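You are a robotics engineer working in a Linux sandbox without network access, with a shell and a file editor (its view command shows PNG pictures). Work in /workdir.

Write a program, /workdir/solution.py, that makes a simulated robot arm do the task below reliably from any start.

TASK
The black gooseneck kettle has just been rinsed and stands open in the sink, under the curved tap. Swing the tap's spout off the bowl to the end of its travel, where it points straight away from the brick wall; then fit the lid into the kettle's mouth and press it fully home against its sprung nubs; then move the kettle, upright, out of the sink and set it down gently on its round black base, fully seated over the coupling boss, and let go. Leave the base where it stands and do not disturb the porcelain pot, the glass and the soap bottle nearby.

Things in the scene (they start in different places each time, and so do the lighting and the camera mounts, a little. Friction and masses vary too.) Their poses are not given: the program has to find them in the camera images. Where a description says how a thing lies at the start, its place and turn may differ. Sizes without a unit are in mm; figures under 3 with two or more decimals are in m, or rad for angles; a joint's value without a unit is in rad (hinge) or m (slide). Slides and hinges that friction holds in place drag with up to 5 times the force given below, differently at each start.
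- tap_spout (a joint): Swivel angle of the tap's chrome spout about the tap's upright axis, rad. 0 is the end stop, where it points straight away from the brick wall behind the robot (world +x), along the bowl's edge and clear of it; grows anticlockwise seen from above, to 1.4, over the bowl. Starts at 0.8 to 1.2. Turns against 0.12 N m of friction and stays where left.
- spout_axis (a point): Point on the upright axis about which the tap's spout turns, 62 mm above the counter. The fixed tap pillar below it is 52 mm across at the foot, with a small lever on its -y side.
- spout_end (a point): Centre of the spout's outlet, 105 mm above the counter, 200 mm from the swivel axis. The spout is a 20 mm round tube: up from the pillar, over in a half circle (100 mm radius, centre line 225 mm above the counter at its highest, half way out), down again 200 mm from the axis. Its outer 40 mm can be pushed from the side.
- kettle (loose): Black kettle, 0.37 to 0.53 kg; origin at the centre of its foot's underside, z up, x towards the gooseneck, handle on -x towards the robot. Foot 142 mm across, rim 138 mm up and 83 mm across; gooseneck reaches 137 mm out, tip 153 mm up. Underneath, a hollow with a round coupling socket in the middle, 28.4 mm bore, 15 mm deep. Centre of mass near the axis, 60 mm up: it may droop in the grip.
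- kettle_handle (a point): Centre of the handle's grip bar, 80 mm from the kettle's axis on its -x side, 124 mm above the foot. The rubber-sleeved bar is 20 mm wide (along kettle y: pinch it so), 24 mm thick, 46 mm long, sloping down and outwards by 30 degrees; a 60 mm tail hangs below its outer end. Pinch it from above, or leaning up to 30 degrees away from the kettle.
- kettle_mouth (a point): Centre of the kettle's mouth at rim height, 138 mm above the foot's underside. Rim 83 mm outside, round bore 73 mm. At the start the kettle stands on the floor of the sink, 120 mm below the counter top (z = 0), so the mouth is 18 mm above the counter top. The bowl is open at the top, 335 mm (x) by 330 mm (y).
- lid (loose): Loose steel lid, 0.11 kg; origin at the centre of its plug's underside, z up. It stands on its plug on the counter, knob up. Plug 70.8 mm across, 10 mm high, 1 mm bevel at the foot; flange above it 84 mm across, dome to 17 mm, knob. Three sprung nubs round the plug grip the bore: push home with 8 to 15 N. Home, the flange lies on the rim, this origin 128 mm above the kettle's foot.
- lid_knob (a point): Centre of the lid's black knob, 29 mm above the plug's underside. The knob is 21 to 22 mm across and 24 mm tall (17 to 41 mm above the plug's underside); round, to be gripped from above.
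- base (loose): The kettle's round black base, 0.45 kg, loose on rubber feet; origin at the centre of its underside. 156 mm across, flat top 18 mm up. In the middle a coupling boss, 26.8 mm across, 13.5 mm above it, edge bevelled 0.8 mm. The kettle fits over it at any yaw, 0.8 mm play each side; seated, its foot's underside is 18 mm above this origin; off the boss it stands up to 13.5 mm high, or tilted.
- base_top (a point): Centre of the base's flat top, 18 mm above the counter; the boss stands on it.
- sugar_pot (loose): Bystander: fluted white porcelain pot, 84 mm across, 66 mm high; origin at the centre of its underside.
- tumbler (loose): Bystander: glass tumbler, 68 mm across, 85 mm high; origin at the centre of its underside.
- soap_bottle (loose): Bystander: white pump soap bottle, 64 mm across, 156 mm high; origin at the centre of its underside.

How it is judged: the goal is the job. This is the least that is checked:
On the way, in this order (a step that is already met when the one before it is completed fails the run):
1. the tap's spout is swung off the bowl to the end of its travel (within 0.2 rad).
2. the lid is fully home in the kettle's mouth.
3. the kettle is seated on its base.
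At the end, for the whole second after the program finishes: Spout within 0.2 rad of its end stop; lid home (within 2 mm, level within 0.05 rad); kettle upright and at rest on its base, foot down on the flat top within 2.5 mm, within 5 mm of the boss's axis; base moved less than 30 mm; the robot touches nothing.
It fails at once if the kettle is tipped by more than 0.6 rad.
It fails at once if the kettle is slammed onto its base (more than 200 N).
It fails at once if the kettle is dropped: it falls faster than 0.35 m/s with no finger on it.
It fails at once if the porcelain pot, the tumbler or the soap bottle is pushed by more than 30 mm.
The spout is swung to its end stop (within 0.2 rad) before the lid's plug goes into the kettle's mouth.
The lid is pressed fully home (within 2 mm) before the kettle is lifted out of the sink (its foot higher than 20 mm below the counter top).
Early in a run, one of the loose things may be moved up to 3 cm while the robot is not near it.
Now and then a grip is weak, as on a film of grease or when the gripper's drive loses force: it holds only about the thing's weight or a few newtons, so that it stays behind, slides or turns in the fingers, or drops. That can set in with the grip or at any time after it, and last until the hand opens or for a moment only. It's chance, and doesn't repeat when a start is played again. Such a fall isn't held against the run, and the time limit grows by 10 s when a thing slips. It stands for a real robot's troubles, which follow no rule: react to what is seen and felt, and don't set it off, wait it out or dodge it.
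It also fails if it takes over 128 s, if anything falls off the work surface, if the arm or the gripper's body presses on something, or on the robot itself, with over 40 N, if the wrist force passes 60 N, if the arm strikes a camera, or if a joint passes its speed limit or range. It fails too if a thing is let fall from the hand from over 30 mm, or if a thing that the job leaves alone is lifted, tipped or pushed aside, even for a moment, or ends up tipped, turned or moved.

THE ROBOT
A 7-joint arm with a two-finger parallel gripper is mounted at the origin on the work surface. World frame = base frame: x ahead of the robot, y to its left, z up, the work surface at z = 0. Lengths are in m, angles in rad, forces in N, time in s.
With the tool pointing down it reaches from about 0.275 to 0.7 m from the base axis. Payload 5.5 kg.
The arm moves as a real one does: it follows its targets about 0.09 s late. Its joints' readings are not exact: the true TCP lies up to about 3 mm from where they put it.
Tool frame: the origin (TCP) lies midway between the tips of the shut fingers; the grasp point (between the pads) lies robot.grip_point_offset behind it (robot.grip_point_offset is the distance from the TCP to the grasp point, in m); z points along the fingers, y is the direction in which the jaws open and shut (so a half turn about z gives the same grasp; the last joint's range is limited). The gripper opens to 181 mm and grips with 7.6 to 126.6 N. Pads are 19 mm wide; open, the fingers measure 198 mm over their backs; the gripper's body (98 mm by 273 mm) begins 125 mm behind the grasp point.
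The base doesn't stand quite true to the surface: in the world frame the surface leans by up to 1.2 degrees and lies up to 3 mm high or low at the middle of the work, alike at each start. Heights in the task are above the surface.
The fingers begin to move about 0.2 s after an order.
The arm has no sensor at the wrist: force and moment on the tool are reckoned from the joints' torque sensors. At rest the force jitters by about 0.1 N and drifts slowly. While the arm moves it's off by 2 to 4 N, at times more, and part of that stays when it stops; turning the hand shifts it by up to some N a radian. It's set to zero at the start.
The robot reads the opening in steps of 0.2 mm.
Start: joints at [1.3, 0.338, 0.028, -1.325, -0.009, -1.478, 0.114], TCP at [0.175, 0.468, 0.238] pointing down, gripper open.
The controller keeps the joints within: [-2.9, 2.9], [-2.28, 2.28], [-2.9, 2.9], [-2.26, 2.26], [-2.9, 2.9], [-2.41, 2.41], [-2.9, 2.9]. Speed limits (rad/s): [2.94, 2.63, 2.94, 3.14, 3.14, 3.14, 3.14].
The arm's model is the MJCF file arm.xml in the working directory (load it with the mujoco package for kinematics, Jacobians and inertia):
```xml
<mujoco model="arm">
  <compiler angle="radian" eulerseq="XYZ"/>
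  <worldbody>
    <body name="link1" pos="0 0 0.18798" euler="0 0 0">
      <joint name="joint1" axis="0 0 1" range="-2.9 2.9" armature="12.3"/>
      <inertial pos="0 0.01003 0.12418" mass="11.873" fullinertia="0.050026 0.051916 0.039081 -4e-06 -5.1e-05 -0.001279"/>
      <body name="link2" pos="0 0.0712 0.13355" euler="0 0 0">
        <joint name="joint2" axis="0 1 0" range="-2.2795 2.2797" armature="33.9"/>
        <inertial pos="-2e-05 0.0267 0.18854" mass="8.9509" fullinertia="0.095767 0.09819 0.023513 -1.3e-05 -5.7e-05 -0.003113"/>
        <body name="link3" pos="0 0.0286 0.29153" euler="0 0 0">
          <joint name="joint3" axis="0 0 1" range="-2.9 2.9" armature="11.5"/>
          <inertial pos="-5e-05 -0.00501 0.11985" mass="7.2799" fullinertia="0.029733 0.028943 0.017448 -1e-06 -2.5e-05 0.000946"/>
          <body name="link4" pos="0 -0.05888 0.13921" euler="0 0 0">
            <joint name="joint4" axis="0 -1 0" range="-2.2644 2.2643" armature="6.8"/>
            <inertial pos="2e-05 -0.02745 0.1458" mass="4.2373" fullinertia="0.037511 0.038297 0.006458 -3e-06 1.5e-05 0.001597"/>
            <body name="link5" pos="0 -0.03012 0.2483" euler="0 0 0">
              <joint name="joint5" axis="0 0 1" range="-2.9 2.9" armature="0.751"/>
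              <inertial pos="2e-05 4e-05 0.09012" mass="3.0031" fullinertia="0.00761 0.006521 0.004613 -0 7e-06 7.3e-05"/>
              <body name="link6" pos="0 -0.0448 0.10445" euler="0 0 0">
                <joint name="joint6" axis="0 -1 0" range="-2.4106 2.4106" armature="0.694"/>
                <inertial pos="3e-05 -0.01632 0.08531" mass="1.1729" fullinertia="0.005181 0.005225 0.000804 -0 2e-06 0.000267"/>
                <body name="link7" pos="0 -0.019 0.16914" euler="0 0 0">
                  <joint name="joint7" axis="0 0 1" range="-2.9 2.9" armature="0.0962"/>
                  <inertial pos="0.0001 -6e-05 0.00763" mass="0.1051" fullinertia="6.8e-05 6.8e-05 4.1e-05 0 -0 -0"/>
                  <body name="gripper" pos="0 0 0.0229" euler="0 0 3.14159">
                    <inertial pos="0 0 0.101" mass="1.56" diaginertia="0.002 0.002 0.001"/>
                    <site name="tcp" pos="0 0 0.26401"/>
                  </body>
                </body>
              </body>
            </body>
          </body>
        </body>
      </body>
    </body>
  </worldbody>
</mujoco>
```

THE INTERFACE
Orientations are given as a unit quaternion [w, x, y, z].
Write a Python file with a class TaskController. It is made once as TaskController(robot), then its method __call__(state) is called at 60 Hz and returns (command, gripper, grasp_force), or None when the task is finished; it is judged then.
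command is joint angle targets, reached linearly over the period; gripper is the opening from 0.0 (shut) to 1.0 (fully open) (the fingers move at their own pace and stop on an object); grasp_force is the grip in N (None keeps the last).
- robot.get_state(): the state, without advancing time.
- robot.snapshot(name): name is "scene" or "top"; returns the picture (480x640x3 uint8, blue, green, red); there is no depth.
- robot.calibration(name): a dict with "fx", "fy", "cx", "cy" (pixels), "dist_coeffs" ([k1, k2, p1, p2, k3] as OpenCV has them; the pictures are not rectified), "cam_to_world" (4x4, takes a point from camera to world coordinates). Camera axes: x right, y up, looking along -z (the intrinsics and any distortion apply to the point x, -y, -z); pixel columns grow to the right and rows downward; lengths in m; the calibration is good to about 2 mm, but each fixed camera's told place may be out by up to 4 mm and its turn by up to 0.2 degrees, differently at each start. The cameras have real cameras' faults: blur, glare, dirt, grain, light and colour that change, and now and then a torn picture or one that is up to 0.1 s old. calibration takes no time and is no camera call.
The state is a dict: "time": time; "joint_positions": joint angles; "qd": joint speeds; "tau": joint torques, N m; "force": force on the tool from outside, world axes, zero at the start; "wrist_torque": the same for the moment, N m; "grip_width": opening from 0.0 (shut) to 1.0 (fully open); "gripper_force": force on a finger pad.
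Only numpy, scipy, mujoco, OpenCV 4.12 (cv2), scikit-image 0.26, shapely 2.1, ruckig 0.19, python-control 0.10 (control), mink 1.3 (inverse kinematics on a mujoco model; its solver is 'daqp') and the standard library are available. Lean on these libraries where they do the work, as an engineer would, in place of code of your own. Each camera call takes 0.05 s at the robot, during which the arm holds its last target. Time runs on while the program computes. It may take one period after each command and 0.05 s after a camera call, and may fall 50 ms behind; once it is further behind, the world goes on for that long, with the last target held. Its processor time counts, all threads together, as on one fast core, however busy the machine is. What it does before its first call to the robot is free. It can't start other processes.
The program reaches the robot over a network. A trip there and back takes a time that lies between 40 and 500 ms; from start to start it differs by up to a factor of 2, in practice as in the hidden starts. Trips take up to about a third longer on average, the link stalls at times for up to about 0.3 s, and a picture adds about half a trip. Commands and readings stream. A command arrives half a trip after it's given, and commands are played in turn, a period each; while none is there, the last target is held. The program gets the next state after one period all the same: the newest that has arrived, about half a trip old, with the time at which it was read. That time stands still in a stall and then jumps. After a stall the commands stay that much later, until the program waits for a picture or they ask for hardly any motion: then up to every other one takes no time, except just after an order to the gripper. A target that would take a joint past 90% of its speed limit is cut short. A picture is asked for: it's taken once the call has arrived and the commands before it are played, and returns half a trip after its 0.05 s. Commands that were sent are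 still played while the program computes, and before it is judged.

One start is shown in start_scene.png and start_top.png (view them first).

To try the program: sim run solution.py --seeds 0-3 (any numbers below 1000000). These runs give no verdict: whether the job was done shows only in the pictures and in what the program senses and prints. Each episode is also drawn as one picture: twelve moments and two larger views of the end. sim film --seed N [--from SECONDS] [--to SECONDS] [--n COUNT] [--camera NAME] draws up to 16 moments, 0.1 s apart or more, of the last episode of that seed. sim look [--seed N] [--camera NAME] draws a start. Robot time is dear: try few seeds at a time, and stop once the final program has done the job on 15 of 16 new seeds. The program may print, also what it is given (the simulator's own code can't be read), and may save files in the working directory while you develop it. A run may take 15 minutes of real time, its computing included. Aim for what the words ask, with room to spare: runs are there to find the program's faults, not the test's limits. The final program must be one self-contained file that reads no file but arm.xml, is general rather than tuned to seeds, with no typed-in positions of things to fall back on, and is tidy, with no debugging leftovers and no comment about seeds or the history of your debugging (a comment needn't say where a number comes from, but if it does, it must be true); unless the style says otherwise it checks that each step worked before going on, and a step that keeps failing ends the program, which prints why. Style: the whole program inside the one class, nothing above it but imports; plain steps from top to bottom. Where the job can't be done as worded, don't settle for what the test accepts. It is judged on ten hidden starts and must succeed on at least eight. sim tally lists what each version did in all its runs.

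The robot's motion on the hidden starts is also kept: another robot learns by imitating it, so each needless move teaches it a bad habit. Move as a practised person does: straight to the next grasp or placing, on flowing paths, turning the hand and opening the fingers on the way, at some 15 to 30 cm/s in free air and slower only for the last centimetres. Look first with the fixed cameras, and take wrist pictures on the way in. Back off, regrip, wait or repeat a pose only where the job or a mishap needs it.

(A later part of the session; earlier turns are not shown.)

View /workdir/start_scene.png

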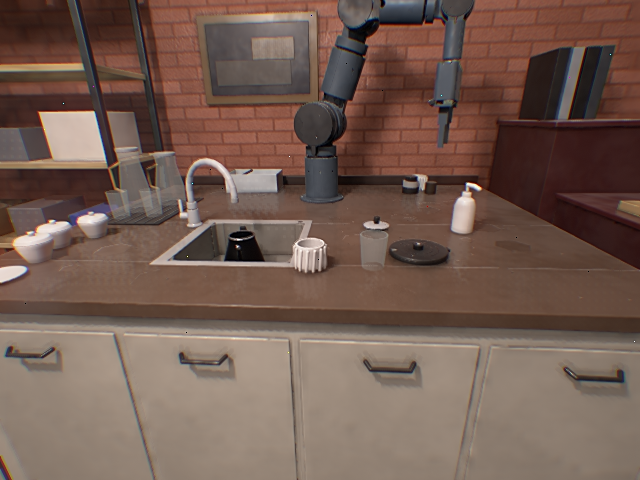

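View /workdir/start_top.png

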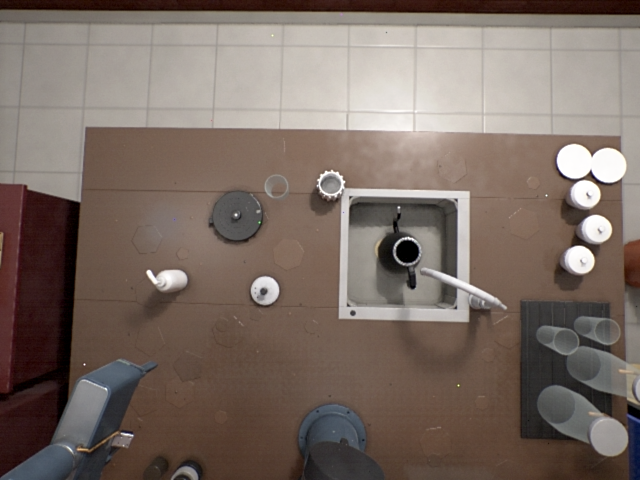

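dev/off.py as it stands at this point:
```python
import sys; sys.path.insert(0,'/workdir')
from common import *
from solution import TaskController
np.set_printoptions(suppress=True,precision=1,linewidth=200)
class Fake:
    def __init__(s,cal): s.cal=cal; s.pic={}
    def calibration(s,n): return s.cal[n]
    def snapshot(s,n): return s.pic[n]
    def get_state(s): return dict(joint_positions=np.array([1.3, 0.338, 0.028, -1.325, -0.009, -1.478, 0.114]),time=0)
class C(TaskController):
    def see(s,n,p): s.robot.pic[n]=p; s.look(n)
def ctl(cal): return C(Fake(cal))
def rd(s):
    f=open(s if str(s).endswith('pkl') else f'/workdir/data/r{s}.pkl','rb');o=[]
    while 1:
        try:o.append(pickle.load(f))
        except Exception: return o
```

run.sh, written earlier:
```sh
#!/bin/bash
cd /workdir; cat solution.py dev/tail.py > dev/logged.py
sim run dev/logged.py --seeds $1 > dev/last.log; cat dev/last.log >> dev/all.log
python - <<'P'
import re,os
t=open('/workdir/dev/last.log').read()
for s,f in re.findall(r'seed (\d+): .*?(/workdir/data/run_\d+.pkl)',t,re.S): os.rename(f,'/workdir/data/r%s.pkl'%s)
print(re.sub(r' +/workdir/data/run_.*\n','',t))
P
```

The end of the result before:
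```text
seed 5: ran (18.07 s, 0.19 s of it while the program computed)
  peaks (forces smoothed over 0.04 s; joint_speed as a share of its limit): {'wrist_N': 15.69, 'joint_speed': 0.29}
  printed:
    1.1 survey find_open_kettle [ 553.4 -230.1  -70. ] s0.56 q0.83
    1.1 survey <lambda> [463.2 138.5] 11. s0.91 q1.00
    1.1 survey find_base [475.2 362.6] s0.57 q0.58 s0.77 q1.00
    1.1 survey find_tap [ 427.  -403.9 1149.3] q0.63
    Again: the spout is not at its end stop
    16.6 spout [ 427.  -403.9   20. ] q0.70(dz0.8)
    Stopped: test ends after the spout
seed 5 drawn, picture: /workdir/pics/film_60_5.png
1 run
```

```bash
cd /workdir && sim run solution.py --seeds 104-107 && cat > dev/ends.py <<'E'
import cv2,numpy as np,sys,glob
R=[]
for s in sys.argv[1:]:
    f=max(glob.glob(f'/workdir/pics/film_*_{s}.png'),key=lambda f:int(f.split('_')[1])); i=cv2.imread(f)
    a=cv2.resize(i[815:1005,70:510],None,fx=2,fy=2,interpolation=cv2.INTER_CUBIC)
    b=cv2.resize(i[815:942,900:1110],(630,380),interpolation=cv2.INTER_CUBIC)
    r=np.hstack([a,b]); cv2.putText(r,s,(5,25),0,.9,(0,255,255),2); R.append(r)
cv2.imwrite('/workdir/pics/a.png',np.vstack(R))
E
python dev/ends.py 104 105 106 107; sim tally | tail -1
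```

View /workdir/pics/a.png

```text
seed 104: ran (37.38 s, 0.33 s of it while the program computed)
  peaks (forces smoothed over 0.04 s; joint_speed as a share of its limit): {'wrist_N': 37.93, 'joint_speed': 0.65}
  printed:
    Done: spout at its stop, lid home, kettle seated
seed 105: ran (39.82 s, 0.38 s of it while the program computed)
  peaks (forces smoothed over 0.04 s; joint_speed as a share of its limit): {'wrist_N': 38.57, 'joint_speed': 0.66}
  printed:
    Done: spout at its stop, lid home, kettle seated
seed 106: ran (41.18 s, 0.36 s of it while the program computed)
  peaks (forces smoothed over 0.04 s; joint_speed as a share of its limit): {'wrist_N': 37.27, 'joint_speed': 0.57}
  printed:
    Done: spout at its stop, lid home, kettle seated
seed 107: ran (36.13 s, 0.37 s of it while the program computed)
  peaks (forces smoothed over 0.04 s; joint_speed as a share of its limit): {'wrist_N': 37.34, 'joint_speed': 0.59}
  printed:
    Done: spout at its stop, lid home, kettle seated
seed 104 drawn, picture: /workdir/pics/film_64_104.png
seed 105 drawn, picture: /workdir/pics/film_64_105.png
seed 106 drawn, picture: /workdir/pics/film_64_106.png
seed 107 drawn, picture: /workdir/pics/film_64_107.png
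4 run
version 21, solution.py as it stands: 4 runs, on seeds 104-107; peak wrist force 39 N, highest fall 0 mm, largest shift of a thing to be left alone 0 mm
```

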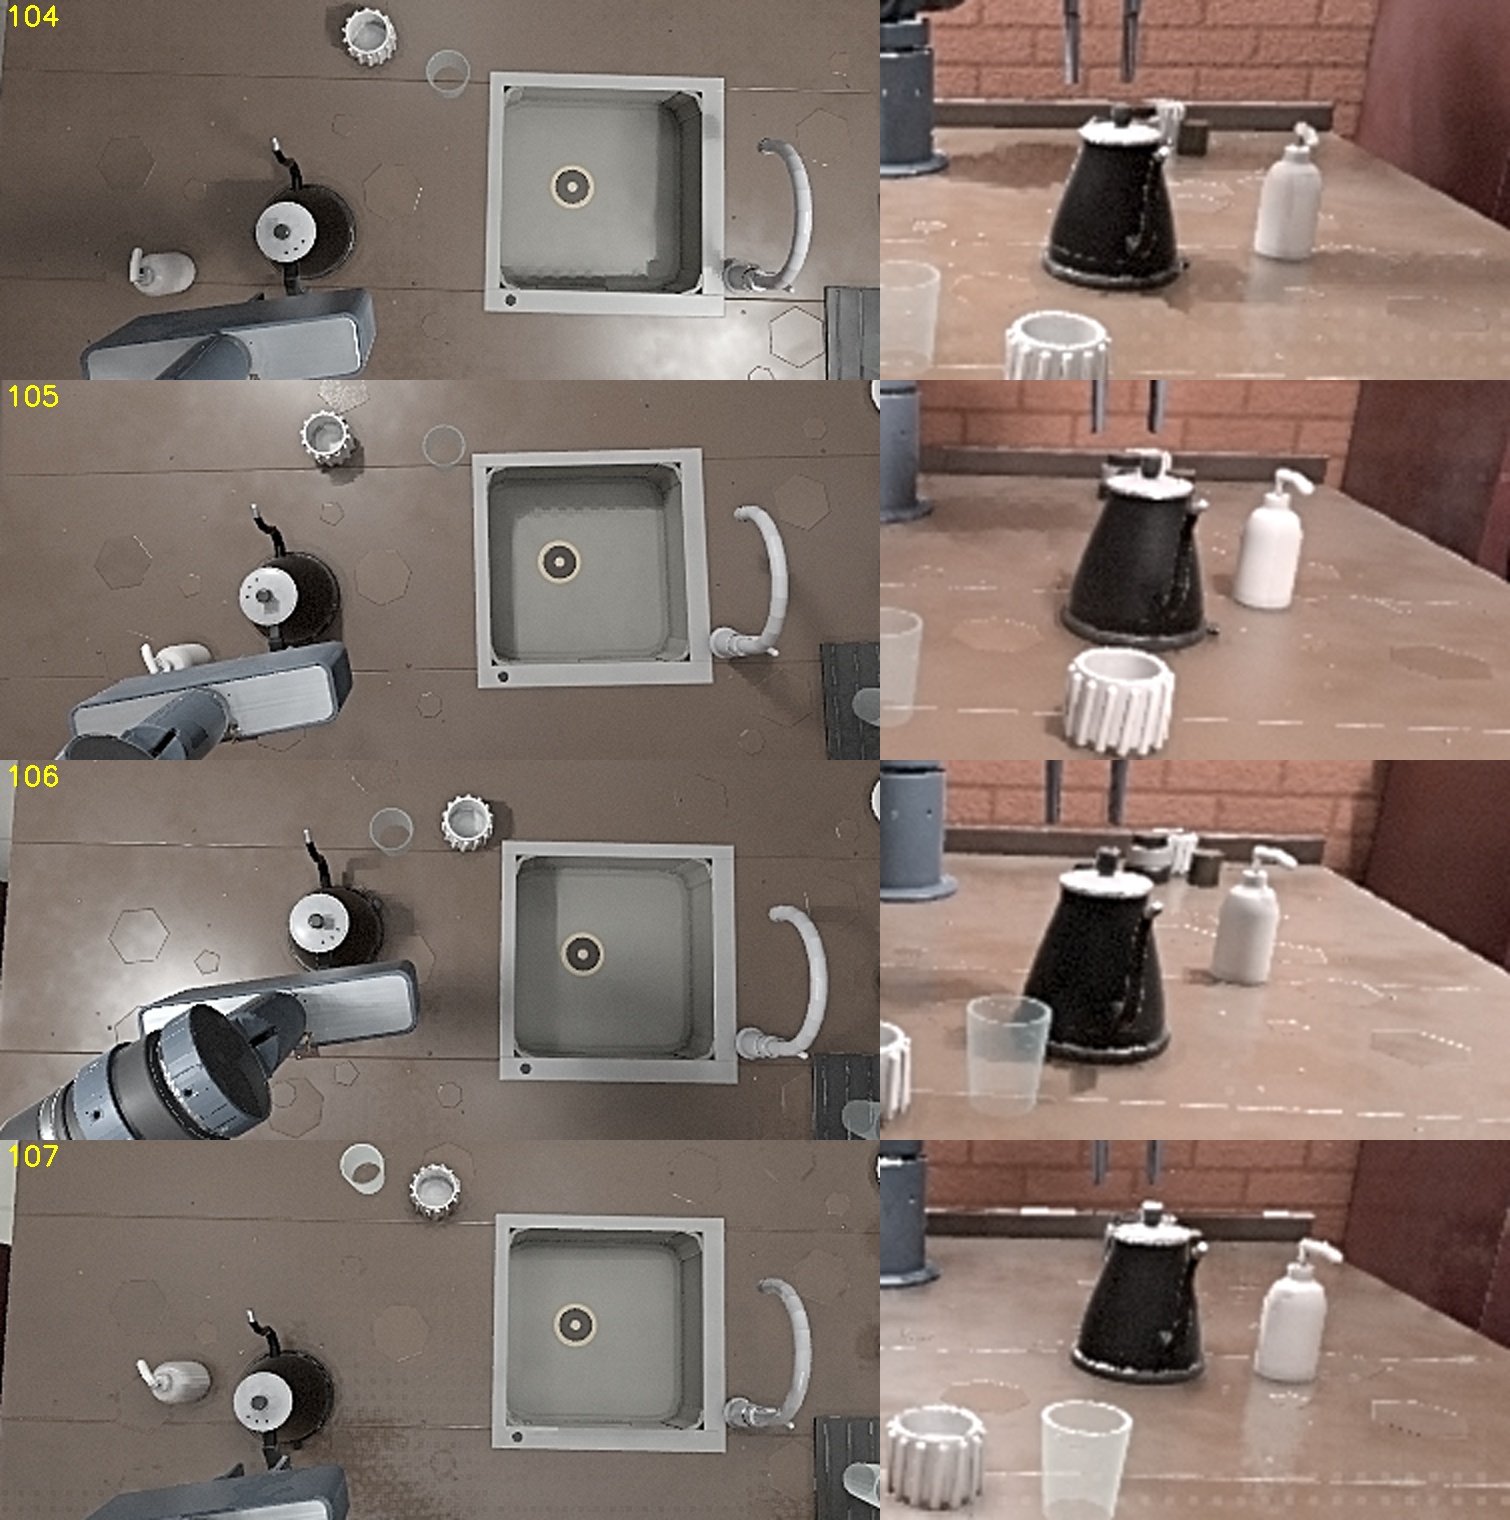

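```bash
cd /workdir && sim run solution.py --seeds 108-111; python dev/ends.py 108 109 110 111; sim tally | tail -1
```

View /workdir/pics/a.png

```text
seed 108: ran (36.97 s, 0.38 s of it while the program computed)
  peaks (forces smoothed over 0.04 s; joint_speed as a share of its limit): {'wrist_N': 36.52, 'joint_speed': 0.61}
  printed:
    Done: spout at its stop, lid home, kettle seated
seed 109: ran (49.92 s, 0.36 s of it while the program computed)
  peaks (forces smoothed over 0.04 s; joint_speed as a share of its limit): {'wrist_N': 37.89, 'joint_speed': 0.58}
  printed:
    Again: the spout is not at its end stop
    Done: spout at its stop, lid home, kettle seated
seed 110: ran (35.53 s, 0.38 s of it while the program computed)
  peaks (forces smoothed over 0.04 s; joint_speed as a share of its limit): {'wrist_N': 34.0, 'joint_speed': 0.5}
  printed:
    Done: spout at its stop, lid home, kettle seated
seed 111: ran (43.32 s, 0.4 s of it while the program computed)
  peaks (forces smoothed over 0.04 s; joint_speed as a share of its limit): {'wrist_N': 39.0, 'joint_speed': 0.66}
  printed:
    Again: the grip on the handle went weak
    Done: spout at its stop, lid home, kettle seated
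seed 108 drawn, picture: /workdir/pics/film_68_108.png
seed 109 drawn, picture: /workdir/pics/film_68_109.png
seed 110 drawn, picture: /workdir/pics/film_68_110.png
seed 111 drawn, picture: /workdir/pics/film_68_111.png
4 run
version 21, solution.py as it stands: 8 runs, on seeds 104-111; peak wrist force 39 N, highest fall 0 mm, largest shift of a thing to be left alone 0 mm
```

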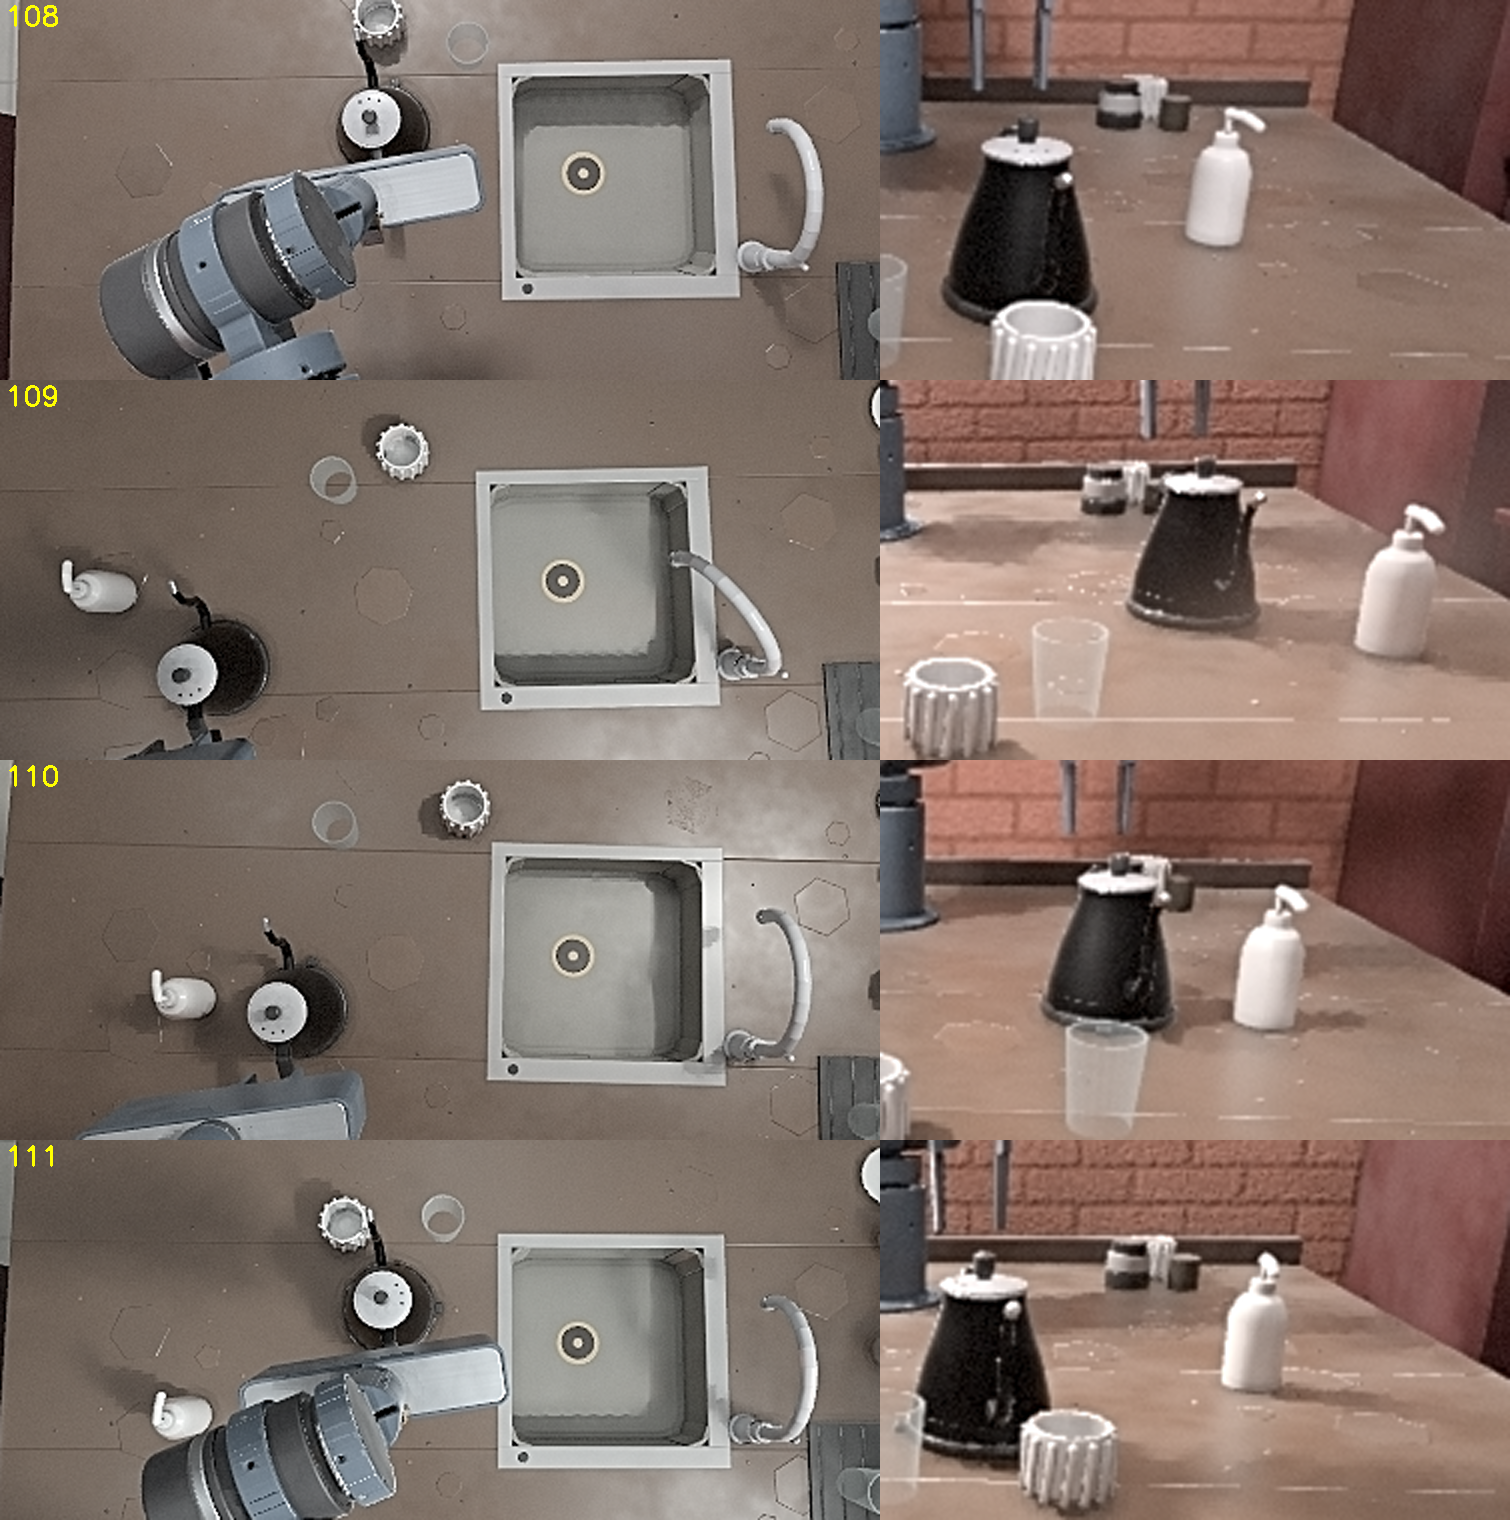

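```bash
cd /workdir && sim film --seed 109 --from 3 --to 22 --n 16 --camera top; cat > dev/inj.py <<'E'

_Log = TaskController
class TaskController(_Log):
    def swing_spout(self):
        raise self.Failure("test ends after the survey")
        yield
E
dev/run.sh 109 dev/inj.py
cat > dev/b.py <<'E'
from off import *
o=rd(109);c=ctl(o[0][1]);P=[e for e in o if e[0]=='pic']
c.see('top',P[0][2]);c.see('scene',P[1][2]);c.survey()
T=[]
for n,p in (('top',P[0][2]),('scene',P[1][2])):
    i=cv2.resize(p,None,fx=3,fy=3,interpolation=cv2.INTER_CUBIC)
    for u in c.project(n,c.spout(*c.tap)): cv2.circle(i,tuple(((u+.5)*3).astype(int)),2,(0,0,255),-1)
    u,v=(c.project(n,[*c.tap[:2],.1])*3).astype(int); T.append(i[v-350:v+250,max(u-400,0):max(u-400,0)+750])
cv2.imwrite('pics/b.png',np.hstack(T))
E
python dev/b.py
```

View /workdir/pics/b.png

View /workdir/pics/part_6_109.png

```text
picture: /workdir/pics/part_6_109.png
seed 109: ran (2.33 s, 0.19 s of it while the program computed)
  peaks (forces smoothed over 0.04 s; joint_speed as a share of its limit): {'wrist_N': 0.04, 'joint_speed': 0.0}
  printed:
    0.7 survey find_open_kettle [ 549.8 -186.1 -285. ] s0.59 q1.00
    0.7 survey <lambda> [507.8  36.3] 11. s0.85 q0.92
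    0.7 survey find_base [432.5 418.4] s0.74 q0.63 s0.86 q1.00
    0.7 survey find_tap [ 440.3 -406.3 1200.9] q0.35
    Stopped: test ends after the survey
1 run
```

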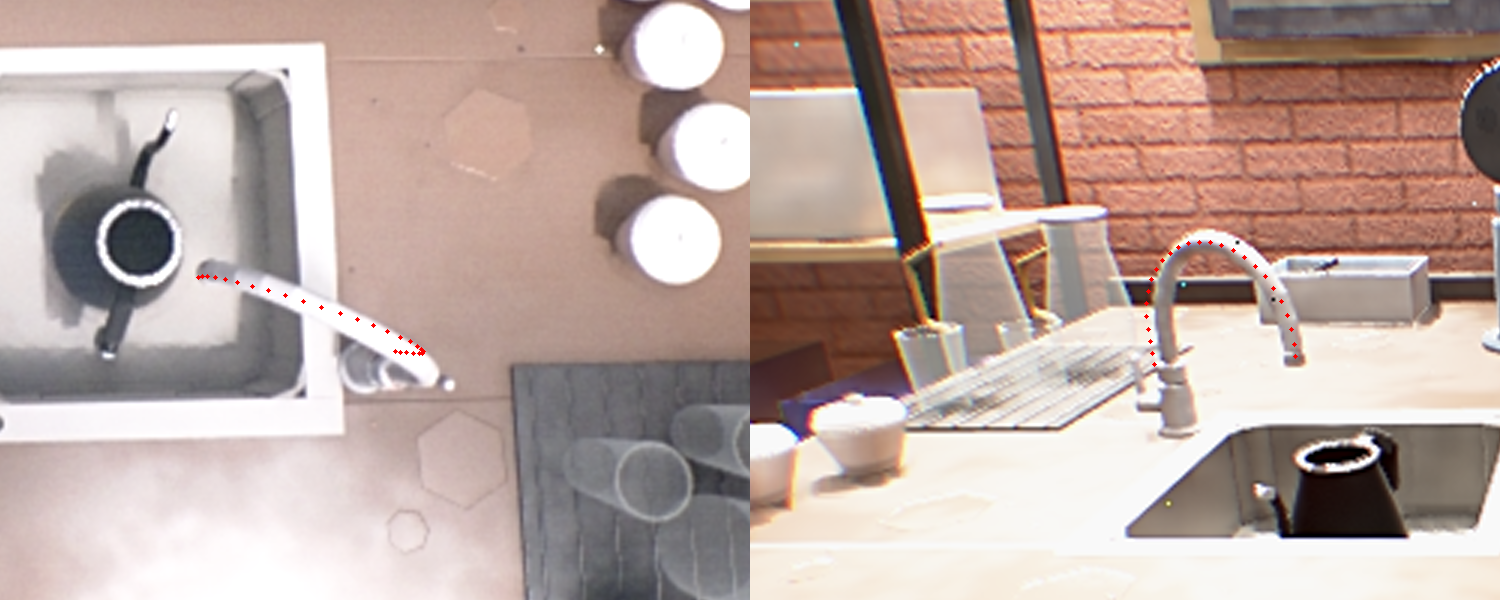

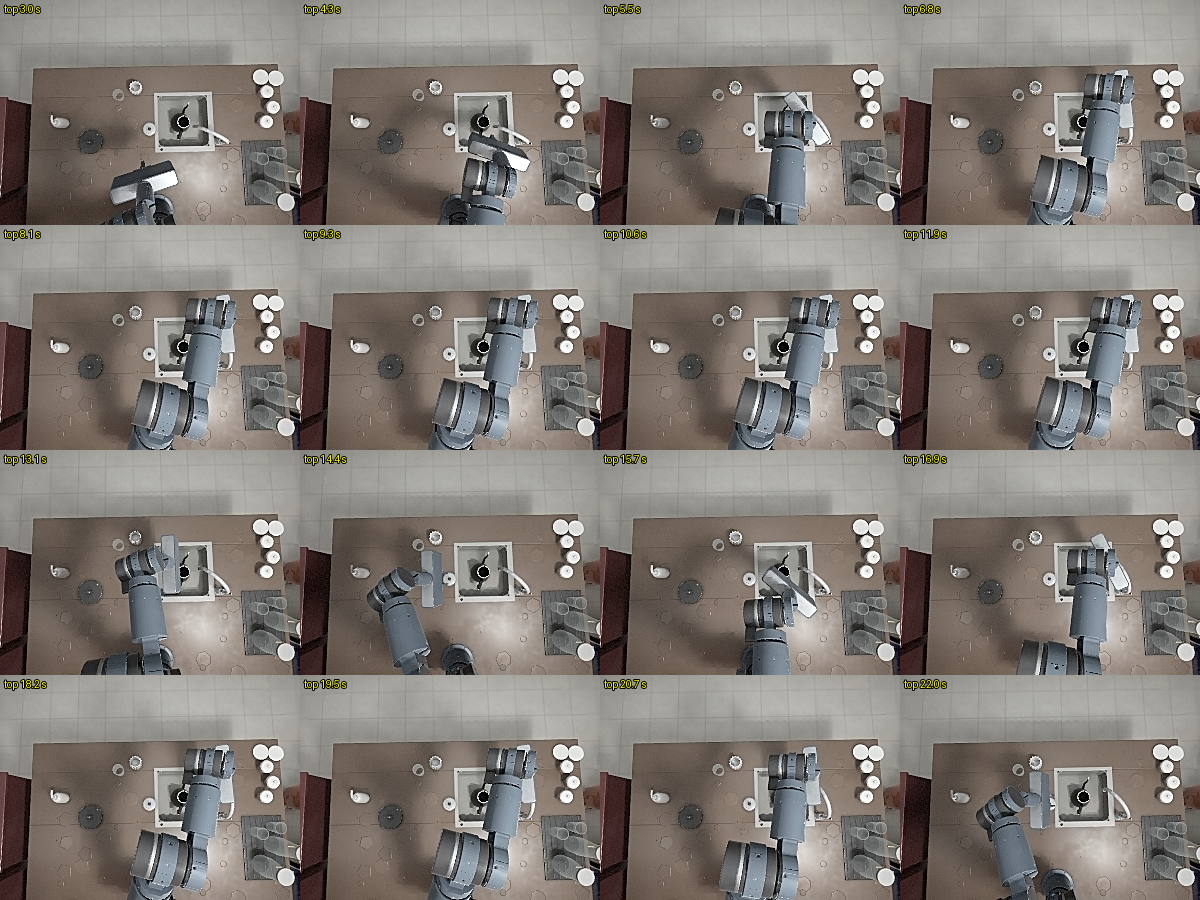

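```bash
cd /workdir && cat > dev/inj.py <<'E'

_Log = TaskController
class TaskController(_Log):
    def survey(self):
        self.look("top","scene"); self.fh.flush()
        raise self.Failure("pictures only")
E
dev/run.sh 200-219 dev/inj.py | grep -c Stopped; ls data/r2??.pkl | wc -l
```

```text
20
20
```

```bash
cd /workdir && cat > dev/taps.py <<'E'
from off import *
import time
def cases():
    for s in list(range(16))+[100,109]+list(range(200,220)):
        o=rd(s);P=[e for e in o if e[0]=='pic']; yield s,o[0][1],P
def tile(c,P,tap,txt):
    T=[]
    for n,p,w in (('top',P[0][2],(75,25)),('scene',P[1][2],(25,65))):
        i=cv2.resize(p,None,fx=2,fy=2,interpolation=cv2.INTER_CUBIC)
        for u in c.project(n,c.spout(*tap))[::2]: cv2.circle(i,tuple(((u+.5)*2).astype(int)),1,(0,0,255),-1)
        u,v=(c.project(n,[.42,-.415,.12])*2).astype(int); T.append(i[v-115:v+55,u-2*w[0]:u+2*w[1]])
    t=np.hstack(T); cv2.putText(t,txt,(3,14),0,.5,(255,0,0),2); return t
def sheet(T,f):
    T=T+[T[0]*0]*(-len(T)%5); cv2.imwrite(f,np.vstack([np.hstack(T[i:i+5]) for i in range(0,len(T),5)]))
if __name__=='__main__':
    T=[];R={}
    for s,cal,P in cases():
        c=ctl(cal);c.see('top',P[0][2]);c.see('scene',P[1][2])
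        qs=[];f=c.fit
        def fit(*a,**k):
            r=f(*a,**k); qs.append(r[1]); return r
        c.fit=fit; t=time.process_time(); c.survey(); t=time.process_time()-t
        print(s,'tap',c.tap*1000,'kettle',c.kettle*1000,'lid',c.lid*1000,'base',c.base*1000,'q',(np.array(qs)*100).astype(int),'sv',c.side_view_error*1000,'%.2fs'%t)
        T.append(tile(c,P,c.tap,str(s))); R[s]=c.tap
    sheet(T,'pics/b.png')
E
python dev/taps.py
```

View /workdir/pics/b.png

```text
0 tap [ 421.3 -436.3 1074.1] kettle [ 533.8 -195.8   95. ] lid [619.1  69.9] base [491.1 389.2] q [100 100  48 100  84  83] sv [-0.9  1.8] 0.17s
1 tap [ 413.4 -393.8  845. ] kettle [ 580.4 -195.3  265. ] lid [582.1 135.9] base [421.  300.4] q [100 100  63 100  51  51] sv [-6.4 -6. ] 0.17s
2 tap [ 413.6 -430.6  844.7] kettle [ 528.7 -212.5 -235. ] lid [545.7  84.7] base [500.3 283.7] q [100 100  71 100  61  91] sv [1.5 2.4] 0.18s
3 tap [ 413.5 -433.4  815.2] kettle [ 549.2 -264.2  -25. ] lid [573.4   0.9] base [469.9 312.3] q [ 91  98  65 100  65  65] sv [ 2.3 -1.4] 0.17s
4 tap [ 429.  -417.9  932.5] kettle [ 545.2 -198.1  245. ] lid [515.6  43.2] base [538.2 314.6] q [100 100  61 100  50  81] sv [-1.3  4.5] 0.16s
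5 tap [ 427.  -403.9 1149.3] kettle [ 553.4 -230.1  -70. ] lid [463.2 138.5] base [475.2 362.6] q [ 83 100  58 100  63  70] sv [-4.2  0.8] 0.16s
6 tap [ 418.5 -432.6  843.9] kettle [ 551.6 -176.7  145. ] lid [495.8  85.1] base [504.6 320.3] q [ 58 100  50 100  65  48] sv [-4.1  0.6] 0.17s
7 tap [ 426.7 -395.7 1059. ] kettle [ 546.1 -204.3 -400. ] lid [458.1 193.9] base [458.6 369.8] q [ 90 100  58 100  65  56] sv [1.5 1.5] 0.16s
8 tap [ 412.9 -395.1 1053.5] kettle [ 566.1 -150.7  -50. ] lid [495.9 130.8] base [396.2 387.5] q [100 100  58 100  61  98] sv [ 0.9 -3.4] 0.15s
9 tap [ 432.4 -430.6 1170.5] kettle [ 586.4 -200.1  290. ] lid [512.7 148.7] base [429.9 289.5] q [ 95 100  66  93  75  98] sv [-0.4  1.4] 0.16s
10 tap [ 430.2 -436.5  936. ] kettle [ 547.9 -223.3  155. ] lid [528.   26.7] base [608.7 334.7] q [ 90 100  66 100  75  83] sv [-0.7 -2.1] 0.15s
11 tap [ 402.  -428.3 1142.6] kettle [ 515.2 -240.2 -340. ] lid [556.9  85.9] base [477.7 284.3] q [ 86 100  45 100  63  76] sv [-8.2 -2.2] 0.16s
12 tap [ 406.5 -399.   940.7] kettle [ 531.3 -193.   125. ] lid [352.8 236.2] base [548.9 255. ] q [100 100  60 100  61  90] sv [-4.4 -4.4] 0.16s
13 tap [ 435.5 -395.1 1202.8] kettle [ 558.  -223.6  100. ] lid [486.9 136.3] base [626.7 224.6] q [100 100  61 100  73  88] sv [0.5 2.4] 0.15s
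14 tap [ 430.8 -429.5  855.5] kettle [ 587.8 -202.4  215. ] lid [632.9 169.5] base [424.8 361.5] q [100 100  50 100  73  78] sv [-1.8 -0.8] 0.15s
15 tap [ 431.2 -399.5  887.1] kettle [ 538.2 -185.6  170. ] lid [452.8  56.7] base [505.3 229.4] q [100 100  63 100  55  60] sv [ 2.8 -2.8] 0.15s
100 tap [ 431.8 -415.9  975.1] kettle [ 540.6 -166.7  235. ] lid [493.5  92.7] base [455.9 398.6] q [100 100  68 100  55  91] sv [6.7 1.1] 0.15s
109 tap [ 440.3 -406.3 1200.9] kettle [ 549.8 -186.1 -285. ] lid [507.8  36.3] base [432.5 418.4] q [100  91  63 100  34 100] sv [11.3 -1.5] 0.15s
200 tap [ 423.2 -412.9 1067.4] kettle [ 541.8 -198.1   25. ] lid [577.9 112.2] base [535.9 278.4] q [ 98 100  68 100  65 100] sv [4.2 1.3] 0.15s
201 tap [ 434.2 -416.8 1012.6] kettle [ 577.4 -188.6 -280. ] lid [568.3  99.7] base [471.8 242.5] q [100 100  61 100  63 100] sv [-0.1  0.5] 0.15s
202 tap [ 415.3 -424.8  950.9] kettle [ 564.6 -231.6   60. ] lid [587.4  99.6] base [458.4 289.7] q [100 100  53 100  71  76] sv [-0.6 -1.2] 0.16s
203 tap [ 422.9 -429.3  781.8] kettle [ 549.9 -230.8  100. ] lid [573.2  58. ] base [566.1 239.6] q [100 100  75 100  46  88] sv [-9.1 -2.1] 0.16s
204 tap [ 429.6 -400.4 1009.8] kettle [ 546.6 -236.7 -345. ] lid [484.  239.1] base [397.6 371.5] q [ 91 100  38 100  63  71] sv [ 5.  -2.1] 0.16s
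205 tap [ 429.3 -442.4  947.8] kettle [ 553.1 -233.7  -20. ] lid [587.5 104.2] base [537.8 294.1] q [ 70 100  55 100  59  60] sv [-2.  4.] 0.16s
206 tap [ 430.1 -426.6 1077.6] kettle [ 555.6 -179.3  280. ] lid [493.4  73. ] base [521.2 350.5] q [ 85 100  58 100  75  71] sv [-1.3 -3.2] 0.15s
207 tap [ 412.9 -418.1  869. ] kettle [ 552.5 -181.6  280. ] lid [544.2 181.5] base [460.8 393.5] q [100 100  60 100  67  53] sv [2.7 1.9] 0.16s
208 tap [ 433.1 -409.2 1061.2] kettle [ 573.3 -161.3  280. ] lid [522.4  98.2] base [510.7 308. ] q [100 100  63 100  69 100] sv [3.  2.8] 0.16s
209 tap [ 420.1 -415.  1135.3] kettle [ 526.9 -242.1  210. ] lid [596.3  25.2] base [446.9 293.9] q [ 90 100  58 100  61  56] sv [6.3 7. ] 0.17s
210 tap [ 432.3 -410.1 1171.8] kettle [ 571.5 -248.5  -70. ] lid [606.8 151.8] base [471.7 268.4] q [100 100  61 100  73  81] sv [6.7 0.1] 0.16s
211 tap [ 418.5 -428.2 1181.2] kettle [ 561.2 -236.2  345. ] lid [653.2 106.5] base [479.5 300.9] q [ 98 100  58 100  75  85] sv [ 2.5 -2.9] 0.16s
212 tap [ 420.4 -426.5  917.3] kettle [ 574. -252.  390.] lid [450.3   8.3] base [630.2 316.1] q [ 91 100  68 100  59  66] sv [4.4 1.2] 0.16s
213 tap [ 424.2 -409.1  956. ] kettle [ 555.9 -204.2  275. ] lid [500.4  89.5] base [519.2 320.1] q [ 81 100  71 100  80  48] sv [-2.1 -2.4] 0.16s
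214 tap [ 402.7 -434.8  901.4] kettle [ 565.7 -220.   360. ] lid [424.1  72.7] base [505.6 292.6] q [ 88 100  53 100  80  58] sv [-4. -3.] 0.16s
215 tap [ 433.5 -444.5 1030.8] kettle [ 588.2 -231.4  -30. ] lid [481.8  -0.3] base [531.6 235.4] q [100 100  63 100  65  76] sv [ 0.6 -2.6] 0.16s
216 tap [ 431.9 -406.8 1084.2] kettle [ 575.2 -179.3   50. ] lid [589.6 171.8] base [440.7 284.9] q [100 100  35 100  75  90] sv [-2.4  2.2] 0.16s
217 tap [ 432.6 -405.   862.6] kettle [ 578.  -206.6  140. ] lid [504.7 190.3] base [605.9 387.8] q [100 100  60 100  63  96] sv [ 0.2 -2.3] 0.15s
218 tap [ 436.4 -413.  1019.7] kettle [ 578.6 -236.6 -230. ] lid [601.3  52.7] base [508.1 266.7] q [100 100  61 100  63  70] sv [4.2 1.2] 0.16s
219 tap [ 426.  -430.6  907. ] kettle [ 588.2 -244.3 -360. ] lid [591.2 146. ] base [545.  354.5] q [ 83 100  66 100  57  90] sv [0.4 0.1] 0.16s
```

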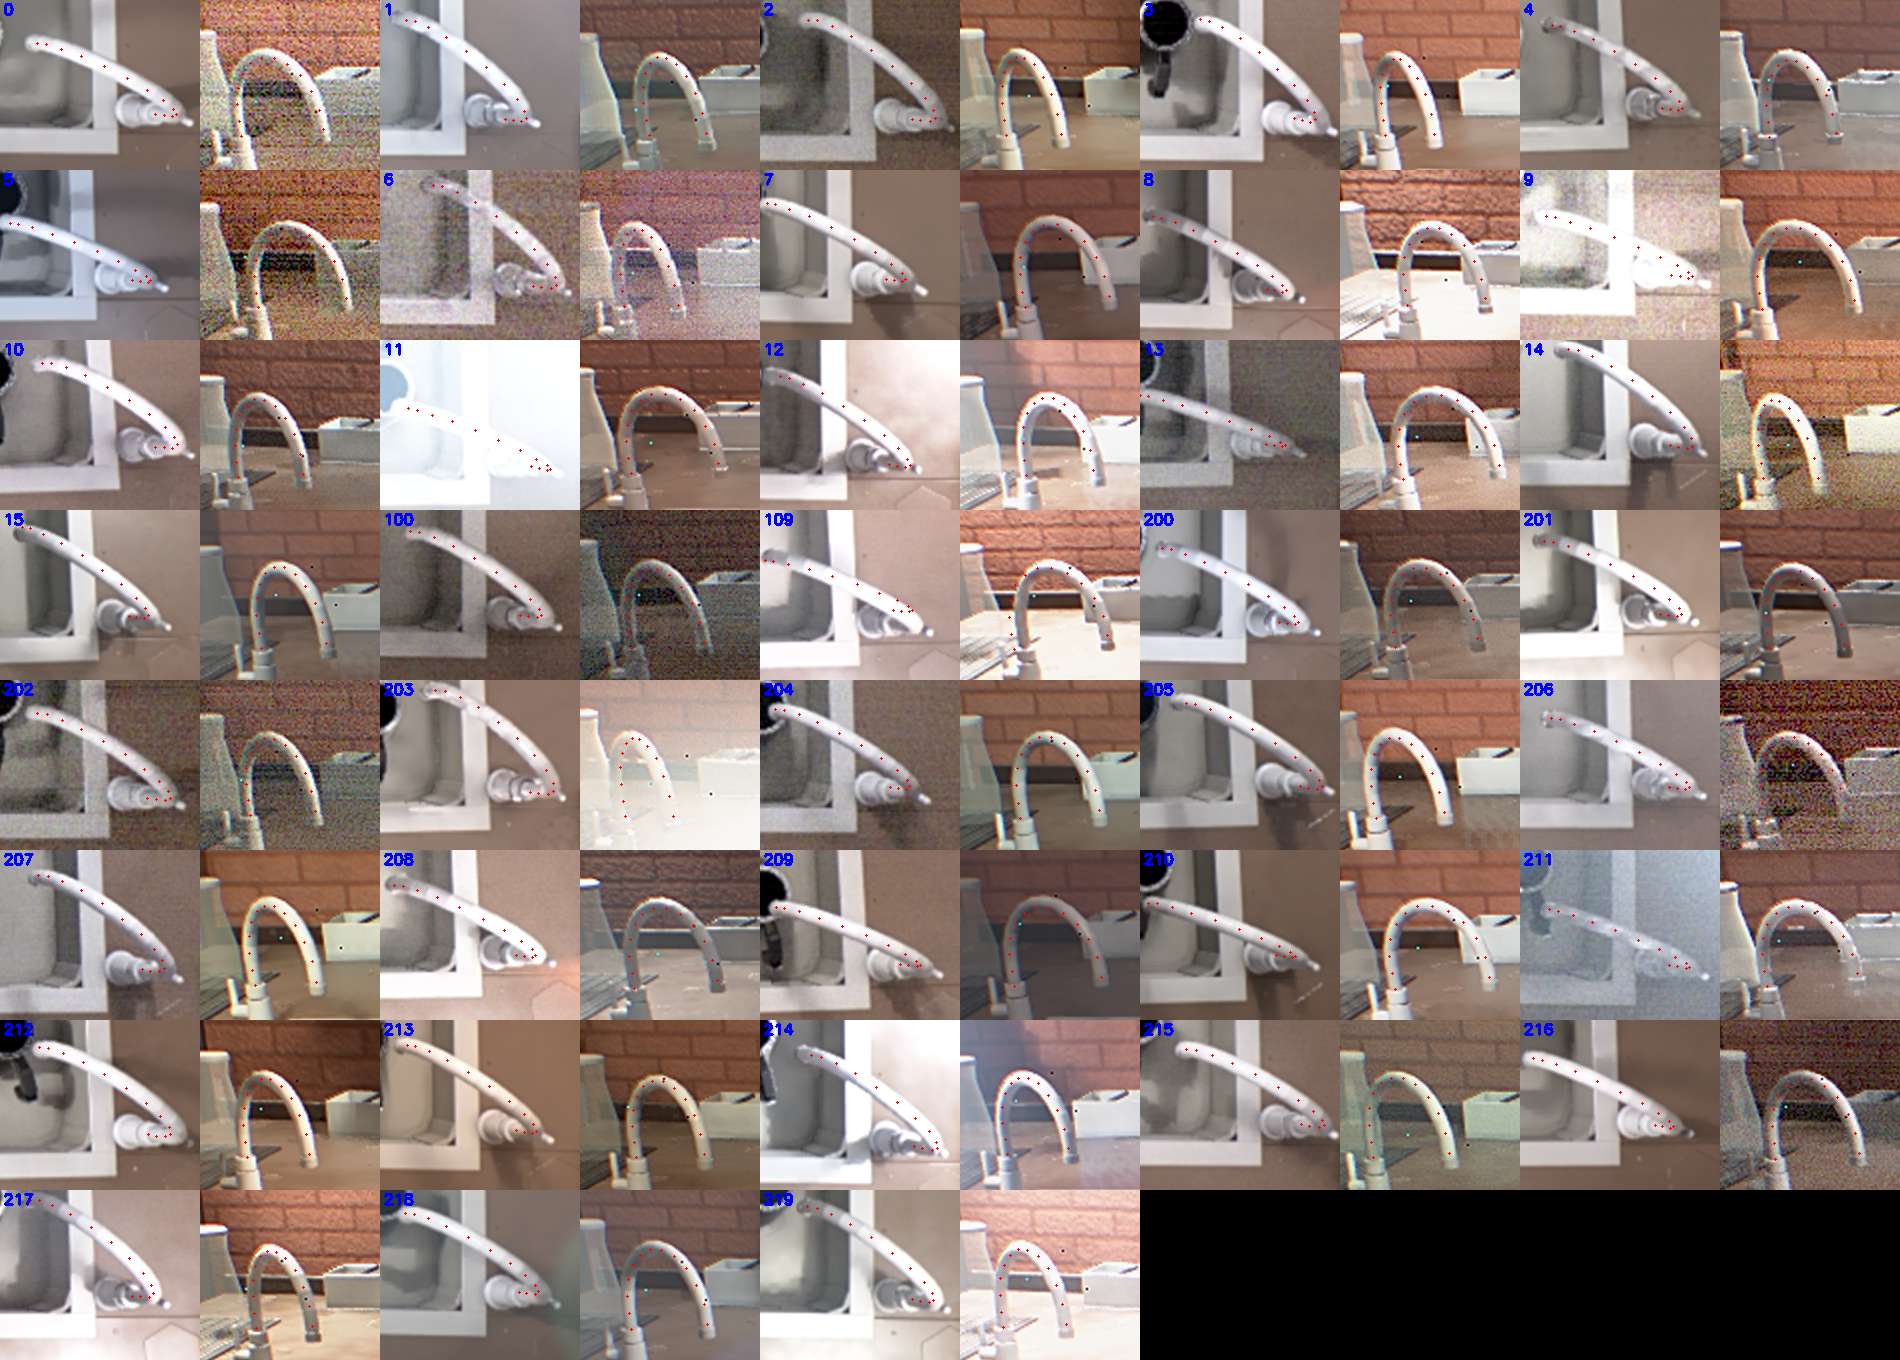

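```bash
cd /workdir && cat > dev/t2.py <<'E'
from taps import *
def edge(c,name,lines,blur=1.0,k=3):
    f=0
    for ch in ('cool','warm'):
        gy,gx=np.gradient(cv2.GaussianBlur(c.pictures[name][ch],(0,0),0.8)); f=f+(gx+1j*gy)**2
    f=f/(abs(f)+k*np.median(abs(f))+1)
    f=cv2.GaussianBlur(np.dstack([f.real,f.imag]).astype(np.float32),(0,0),blur)
    p=c.project(name,lines); t=np.gradient(p,axis=-2); t/=np.linalg.norm(t,axis=-1,keepdims=True); n=t[...,::-1]*[1,-1]
    d=np.stack([n[...,0]**2-n[...,1]**2,2*n[...,0]*n[...,1]],-1); w=3.8 if name=='top' else 2.9
    return np.mean([(c.sample(f,p+s*w*n)*d).sum(-1) for s in(-1,1)],0).mean(1)
if __name__=='__main__':
  for s,cal,P in cases():
    c=ctl(cal);c.see('top',P[0][2]);c.see('scene',P[1][2]);c.survey()
    tr=c.tap if s!=109 else np.array([.4185,-.4,1.07])
    poses = np.reshape(np.meshgrid(c.kettle[0] + np.arange(-0.26, 0.0, 0.008), c.kettle[1] + np.arange(-0.34, -0.1, 0.008), np.arange(0.6, 1.41, 0.05)), (3, -1))
    L=c.spout(*poses)[:,::2]; T=c.spout(*tr)[::2]; err=np.maximum(np.linalg.norm(L[:,0]-T[0],axis=1),np.linalg.norm(L[:,-1]-T[-1],axis=1))
    sv=np.r_[0,c.side_view_error]; out=''
    b0=(c.tube_match('top',L)+c.tube_match('scene',L))/2
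    b=(c.tube_match('top',L-np.r_[c.shift,0])+c.tube_match('scene',L+sv-np.r_[c.shift,0]))/2
    t=time.process_time()
    e=(edge(c,'top',L-np.r_[c.shift,0])+edge(c,'scene',L+sv-np.r_[c.shift,0]))/2;t=time.process_time()-t
    for m in (b0,b,e,e+b/2,e+b): out+='| %4.0f %.2f %+.2f '%(err[m.argmax()]*1e3,m.max(),m[err<.012].max()-m[err>.018].max())
    if len(P)>2:
        c.see('top',P[2][2]);A=np.arange(-.1,1.45,.01); m=edge(c,'top',c.spout(*(tr[:2]-c.shift),A)[:,10:]); out+='  ang %.2f %.2f other %.2f'%(A[m.argmax()],m.max(),m[abs(A-A[m.argmax()])>.15].max())
    print('%3d'%s,out,'%.2f'%t)
E
python dev/t2.py
```

```text
  0 |    6 0.84 +0.11 |    6 0.85 +0.10 |    6 0.67 +0.13 |    6 1.08 +0.20 |    6 1.50 +0.28   ang -0.00 0.94 other 0.29 0.07
  1 |    4 0.78 +0.02 |   11 0.80 +0.01 |   11 0.61 +0.07 |   11 1.01 +0.08 |   11 1.41 +0.08   ang -0.00 0.83 other 0.33 0.07
  2 |    6 0.89 +0.12 |    6 0.89 +0.13 |    2 0.76 +0.15 |    2 1.19 +0.24 |    2 1.61 +0.33   ang -0.01 0.95 other 0.30 0.06
  3 |    7 0.86 +0.14 |    7 0.86 +0.13 |   12 0.72 +0.16 |    5 1.15 +0.24 |    5 1.57 +0.31   ang -0.03 0.88 other 0.30 0.06
  4 |    8 0.67 +0.03 |   16 0.69 +0.02 |    8 0.54 +0.05 |    8 0.88 +0.06 |    8 1.23 +0.07   ang 0.01 0.87 other 0.30 0.06
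  5 |    8 0.80 +0.06 |    3 0.78 +0.08 |    3 0.60 +0.09 |    3 0.99 +0.14 |    3 1.38 +0.19   ang 0.21 0.97 other 0.34 0.06
  6 |   10 0.77 +0.08 |   10 0.77 +0.07 |    4 0.51 +0.14 |    4 0.88 +0.20 |    4 1.24 +0.23   ang -0.02 0.73 other 0.25 0.07
  7 |    6 0.82 +0.09 |    6 0.83 +0.10 |    6 0.72 +0.11 |    6 1.14 +0.19 |    6 1.56 +0.26   ang -0.00 0.92 other 0.27 0.07
  8 |    9 0.77 +0.06 |    9 0.77 +0.07 |    3 0.62 +0.09 |    3 0.97 +0.15 |    6 1.34 +0.21   ang -0.02 0.81 other 0.34 0.07
  9 |    3 0.64 +0.08 |    3 0.64 +0.08 |    3 0.60 +0.07 |    3 0.92 +0.12 |    3 1.24 +0.16   ang -0.00 0.85 other 0.21 0.06
 10 |    3 0.81 +0.07 |    3 0.81 +0.06 |    3 0.69 +0.19 |    3 1.09 +0.26 |    3 1.49 +0.30   ang 0.14 0.89 other 0.36 0.06
 11 |    4 0.46 +0.02 |   10 0.44 +0.01 |   10 0.52 +0.03 |   10 0.74 +0.04 |   10 0.96 +0.05   ang 0.01 0.83 other 0.34 0.06
 12 |    9 0.81 +0.03 |   17 0.83 +0.03 |    9 0.67 +0.09 |    9 1.07 +0.09 |    9 1.46 +0.10   ang 0.04 0.72 other 0.18 0.07
 13 |    2 0.78 +0.11 |    2 0.80 +0.11 |    2 0.65 +0.11 |    2 1.05 +0.17 |    2 1.45 +0.23   ang -0.00 0.90 other 0.26 0.07
 14 |    9 0.91 +0.03 |    9 0.90 +0.03 |    9 0.70 +0.16 |    9 1.15 +0.17 |    9 1.61 +0.19   ang -0.01 0.89 other 0.34 0.07
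 15 |    7 0.85 +0.11 |    9 0.85 +0.12 |   17 0.68 +0.03 |    6 1.09 +0.09 |    6 1.51 +0.15   ang 0.02 0.79 other 0.28 0.07
100 |    9 0.75 +0.09 |    3 0.77 +0.09 |    8 0.64 +0.16 |    8 1.02 +0.21 |    8 1.40 +0.25   ang -0.01 0.72 other 0.29 0.07
109 |   23 0.74 -0.03 |    9 0.74 +0.08 |    7 0.65 +0.17 |    7 0.99 +0.21 |    7 1.33 +0.23  0.07
200 |   11 0.73 +0.03 |    6 0.74 +0.05 |    8 0.63 +0.10 |    8 1.00 +0.17 |    8 1.36 +0.21  0.07
201 |   14 0.67 +0.02 |   14 0.68 +0.02 |    5 0.63 +0.12 |    5 0.95 +0.14 |    5 1.27 +0.15  0.07
202 |    5 0.84 +0.11 |    5 0.84 +0.12 |    5 0.64 +0.13 |    5 1.06 +0.19 |    5 1.48 +0.26  0.07
203 |    5 0.64 +0.06 |    5 0.65 +0.06 |   12 0.52 +0.04 |   12 0.83 +0.05 |   12 1.13 +0.06  0.07
204 |    3 0.87 +0.08 |    3 0.87 +0.12 |    3 0.74 +0.15 |    3 1.17 +0.25 |    3 1.60 +0.32  0.06
205 |   16 0.88 +0.05 |   16 0.90 +0.04 |    9 0.75 +0.11 |    9 1.19 +0.13 |    9 1.63 +0.16  0.06
206 |    5 0.73 +0.08 |   11 0.72 +0.07 |    8 0.51 +0.10 |    5 0.86 +0.16 |    5 1.22 +0.20  0.06
207 |    8 0.92 +0.14 |    8 0.92 +0.14 |   11 0.72 +0.13 |    8 1.18 +0.21 |    8 1.64 +0.30  0.06
208 |    9 0.67 +0.08 |    9 0.69 +0.09 |    6 0.64 +0.12 |    6 0.96 +0.18 |    6 1.28 +0.22  0.06
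209 |    7 0.73 +0.09 |    7 0.78 +0.10 |    7 0.74 +0.09 |    7 1.13 +0.15 |    7 1.52 +0.21  0.06
210 |    8 0.87 +0.12 |    8 0.86 +0.12 |    5 0.69 +0.03 |    5 1.12 +0.10 |    5 1.55 +0.16  0.06
211 |    5 0.72 +0.09 |    5 0.72 +0.10 |    5 0.58 +0.08 |    5 0.94 +0.15 |    5 1.30 +0.22  0.06
212 |    3 0.88 +0.12 |    3 0.89 +0.12 |    8 0.74 +0.12 |    8 1.16 +0.23 |    8 1.59 +0.32  0.06
213 |    8 0.88 +0.04 |    8 0.88 +0.03 |    8 0.72 +0.12 |    8 1.16 +0.14 |    8 1.59 +0.15  0.07
214 |   15 0.78 +0.05 |   15 0.80 +0.03 |    9 0.70 +0.10 |   15 1.07 +0.11 |   15 1.47 +0.12  0.06
215 |    7 0.76 +0.06 |   12 0.75 +0.06 |    4 0.66 +0.11 |    7 1.03 +0.18 |    7 1.40 +0.22  0.06
216 |    5 0.80 +0.14 |    5 0.80 +0.12 |    3 0.71 +0.17 |    3 1.09 +0.24 |    5 1.48 +0.32  0.06
217 |   14 0.69 -0.01 |   14 0.68 +0.00 |    4 0.60 +0.13 |    8 0.92 +0.14 |    8 1.26 +0.18  0.06
218 |    6 0.78 +0.11 |    6 0.79 +0.12 |    7 0.77 +0.18 |    7 1.13 +0.28 |    7 1.50 +0.32  0.06
219 |   14 0.66 +0.01 |   14 0.66 +0.01 |    3 0.67 +0.17 |    3 0.97 +0.18 |    3 1.27 +0.18  0.06
```

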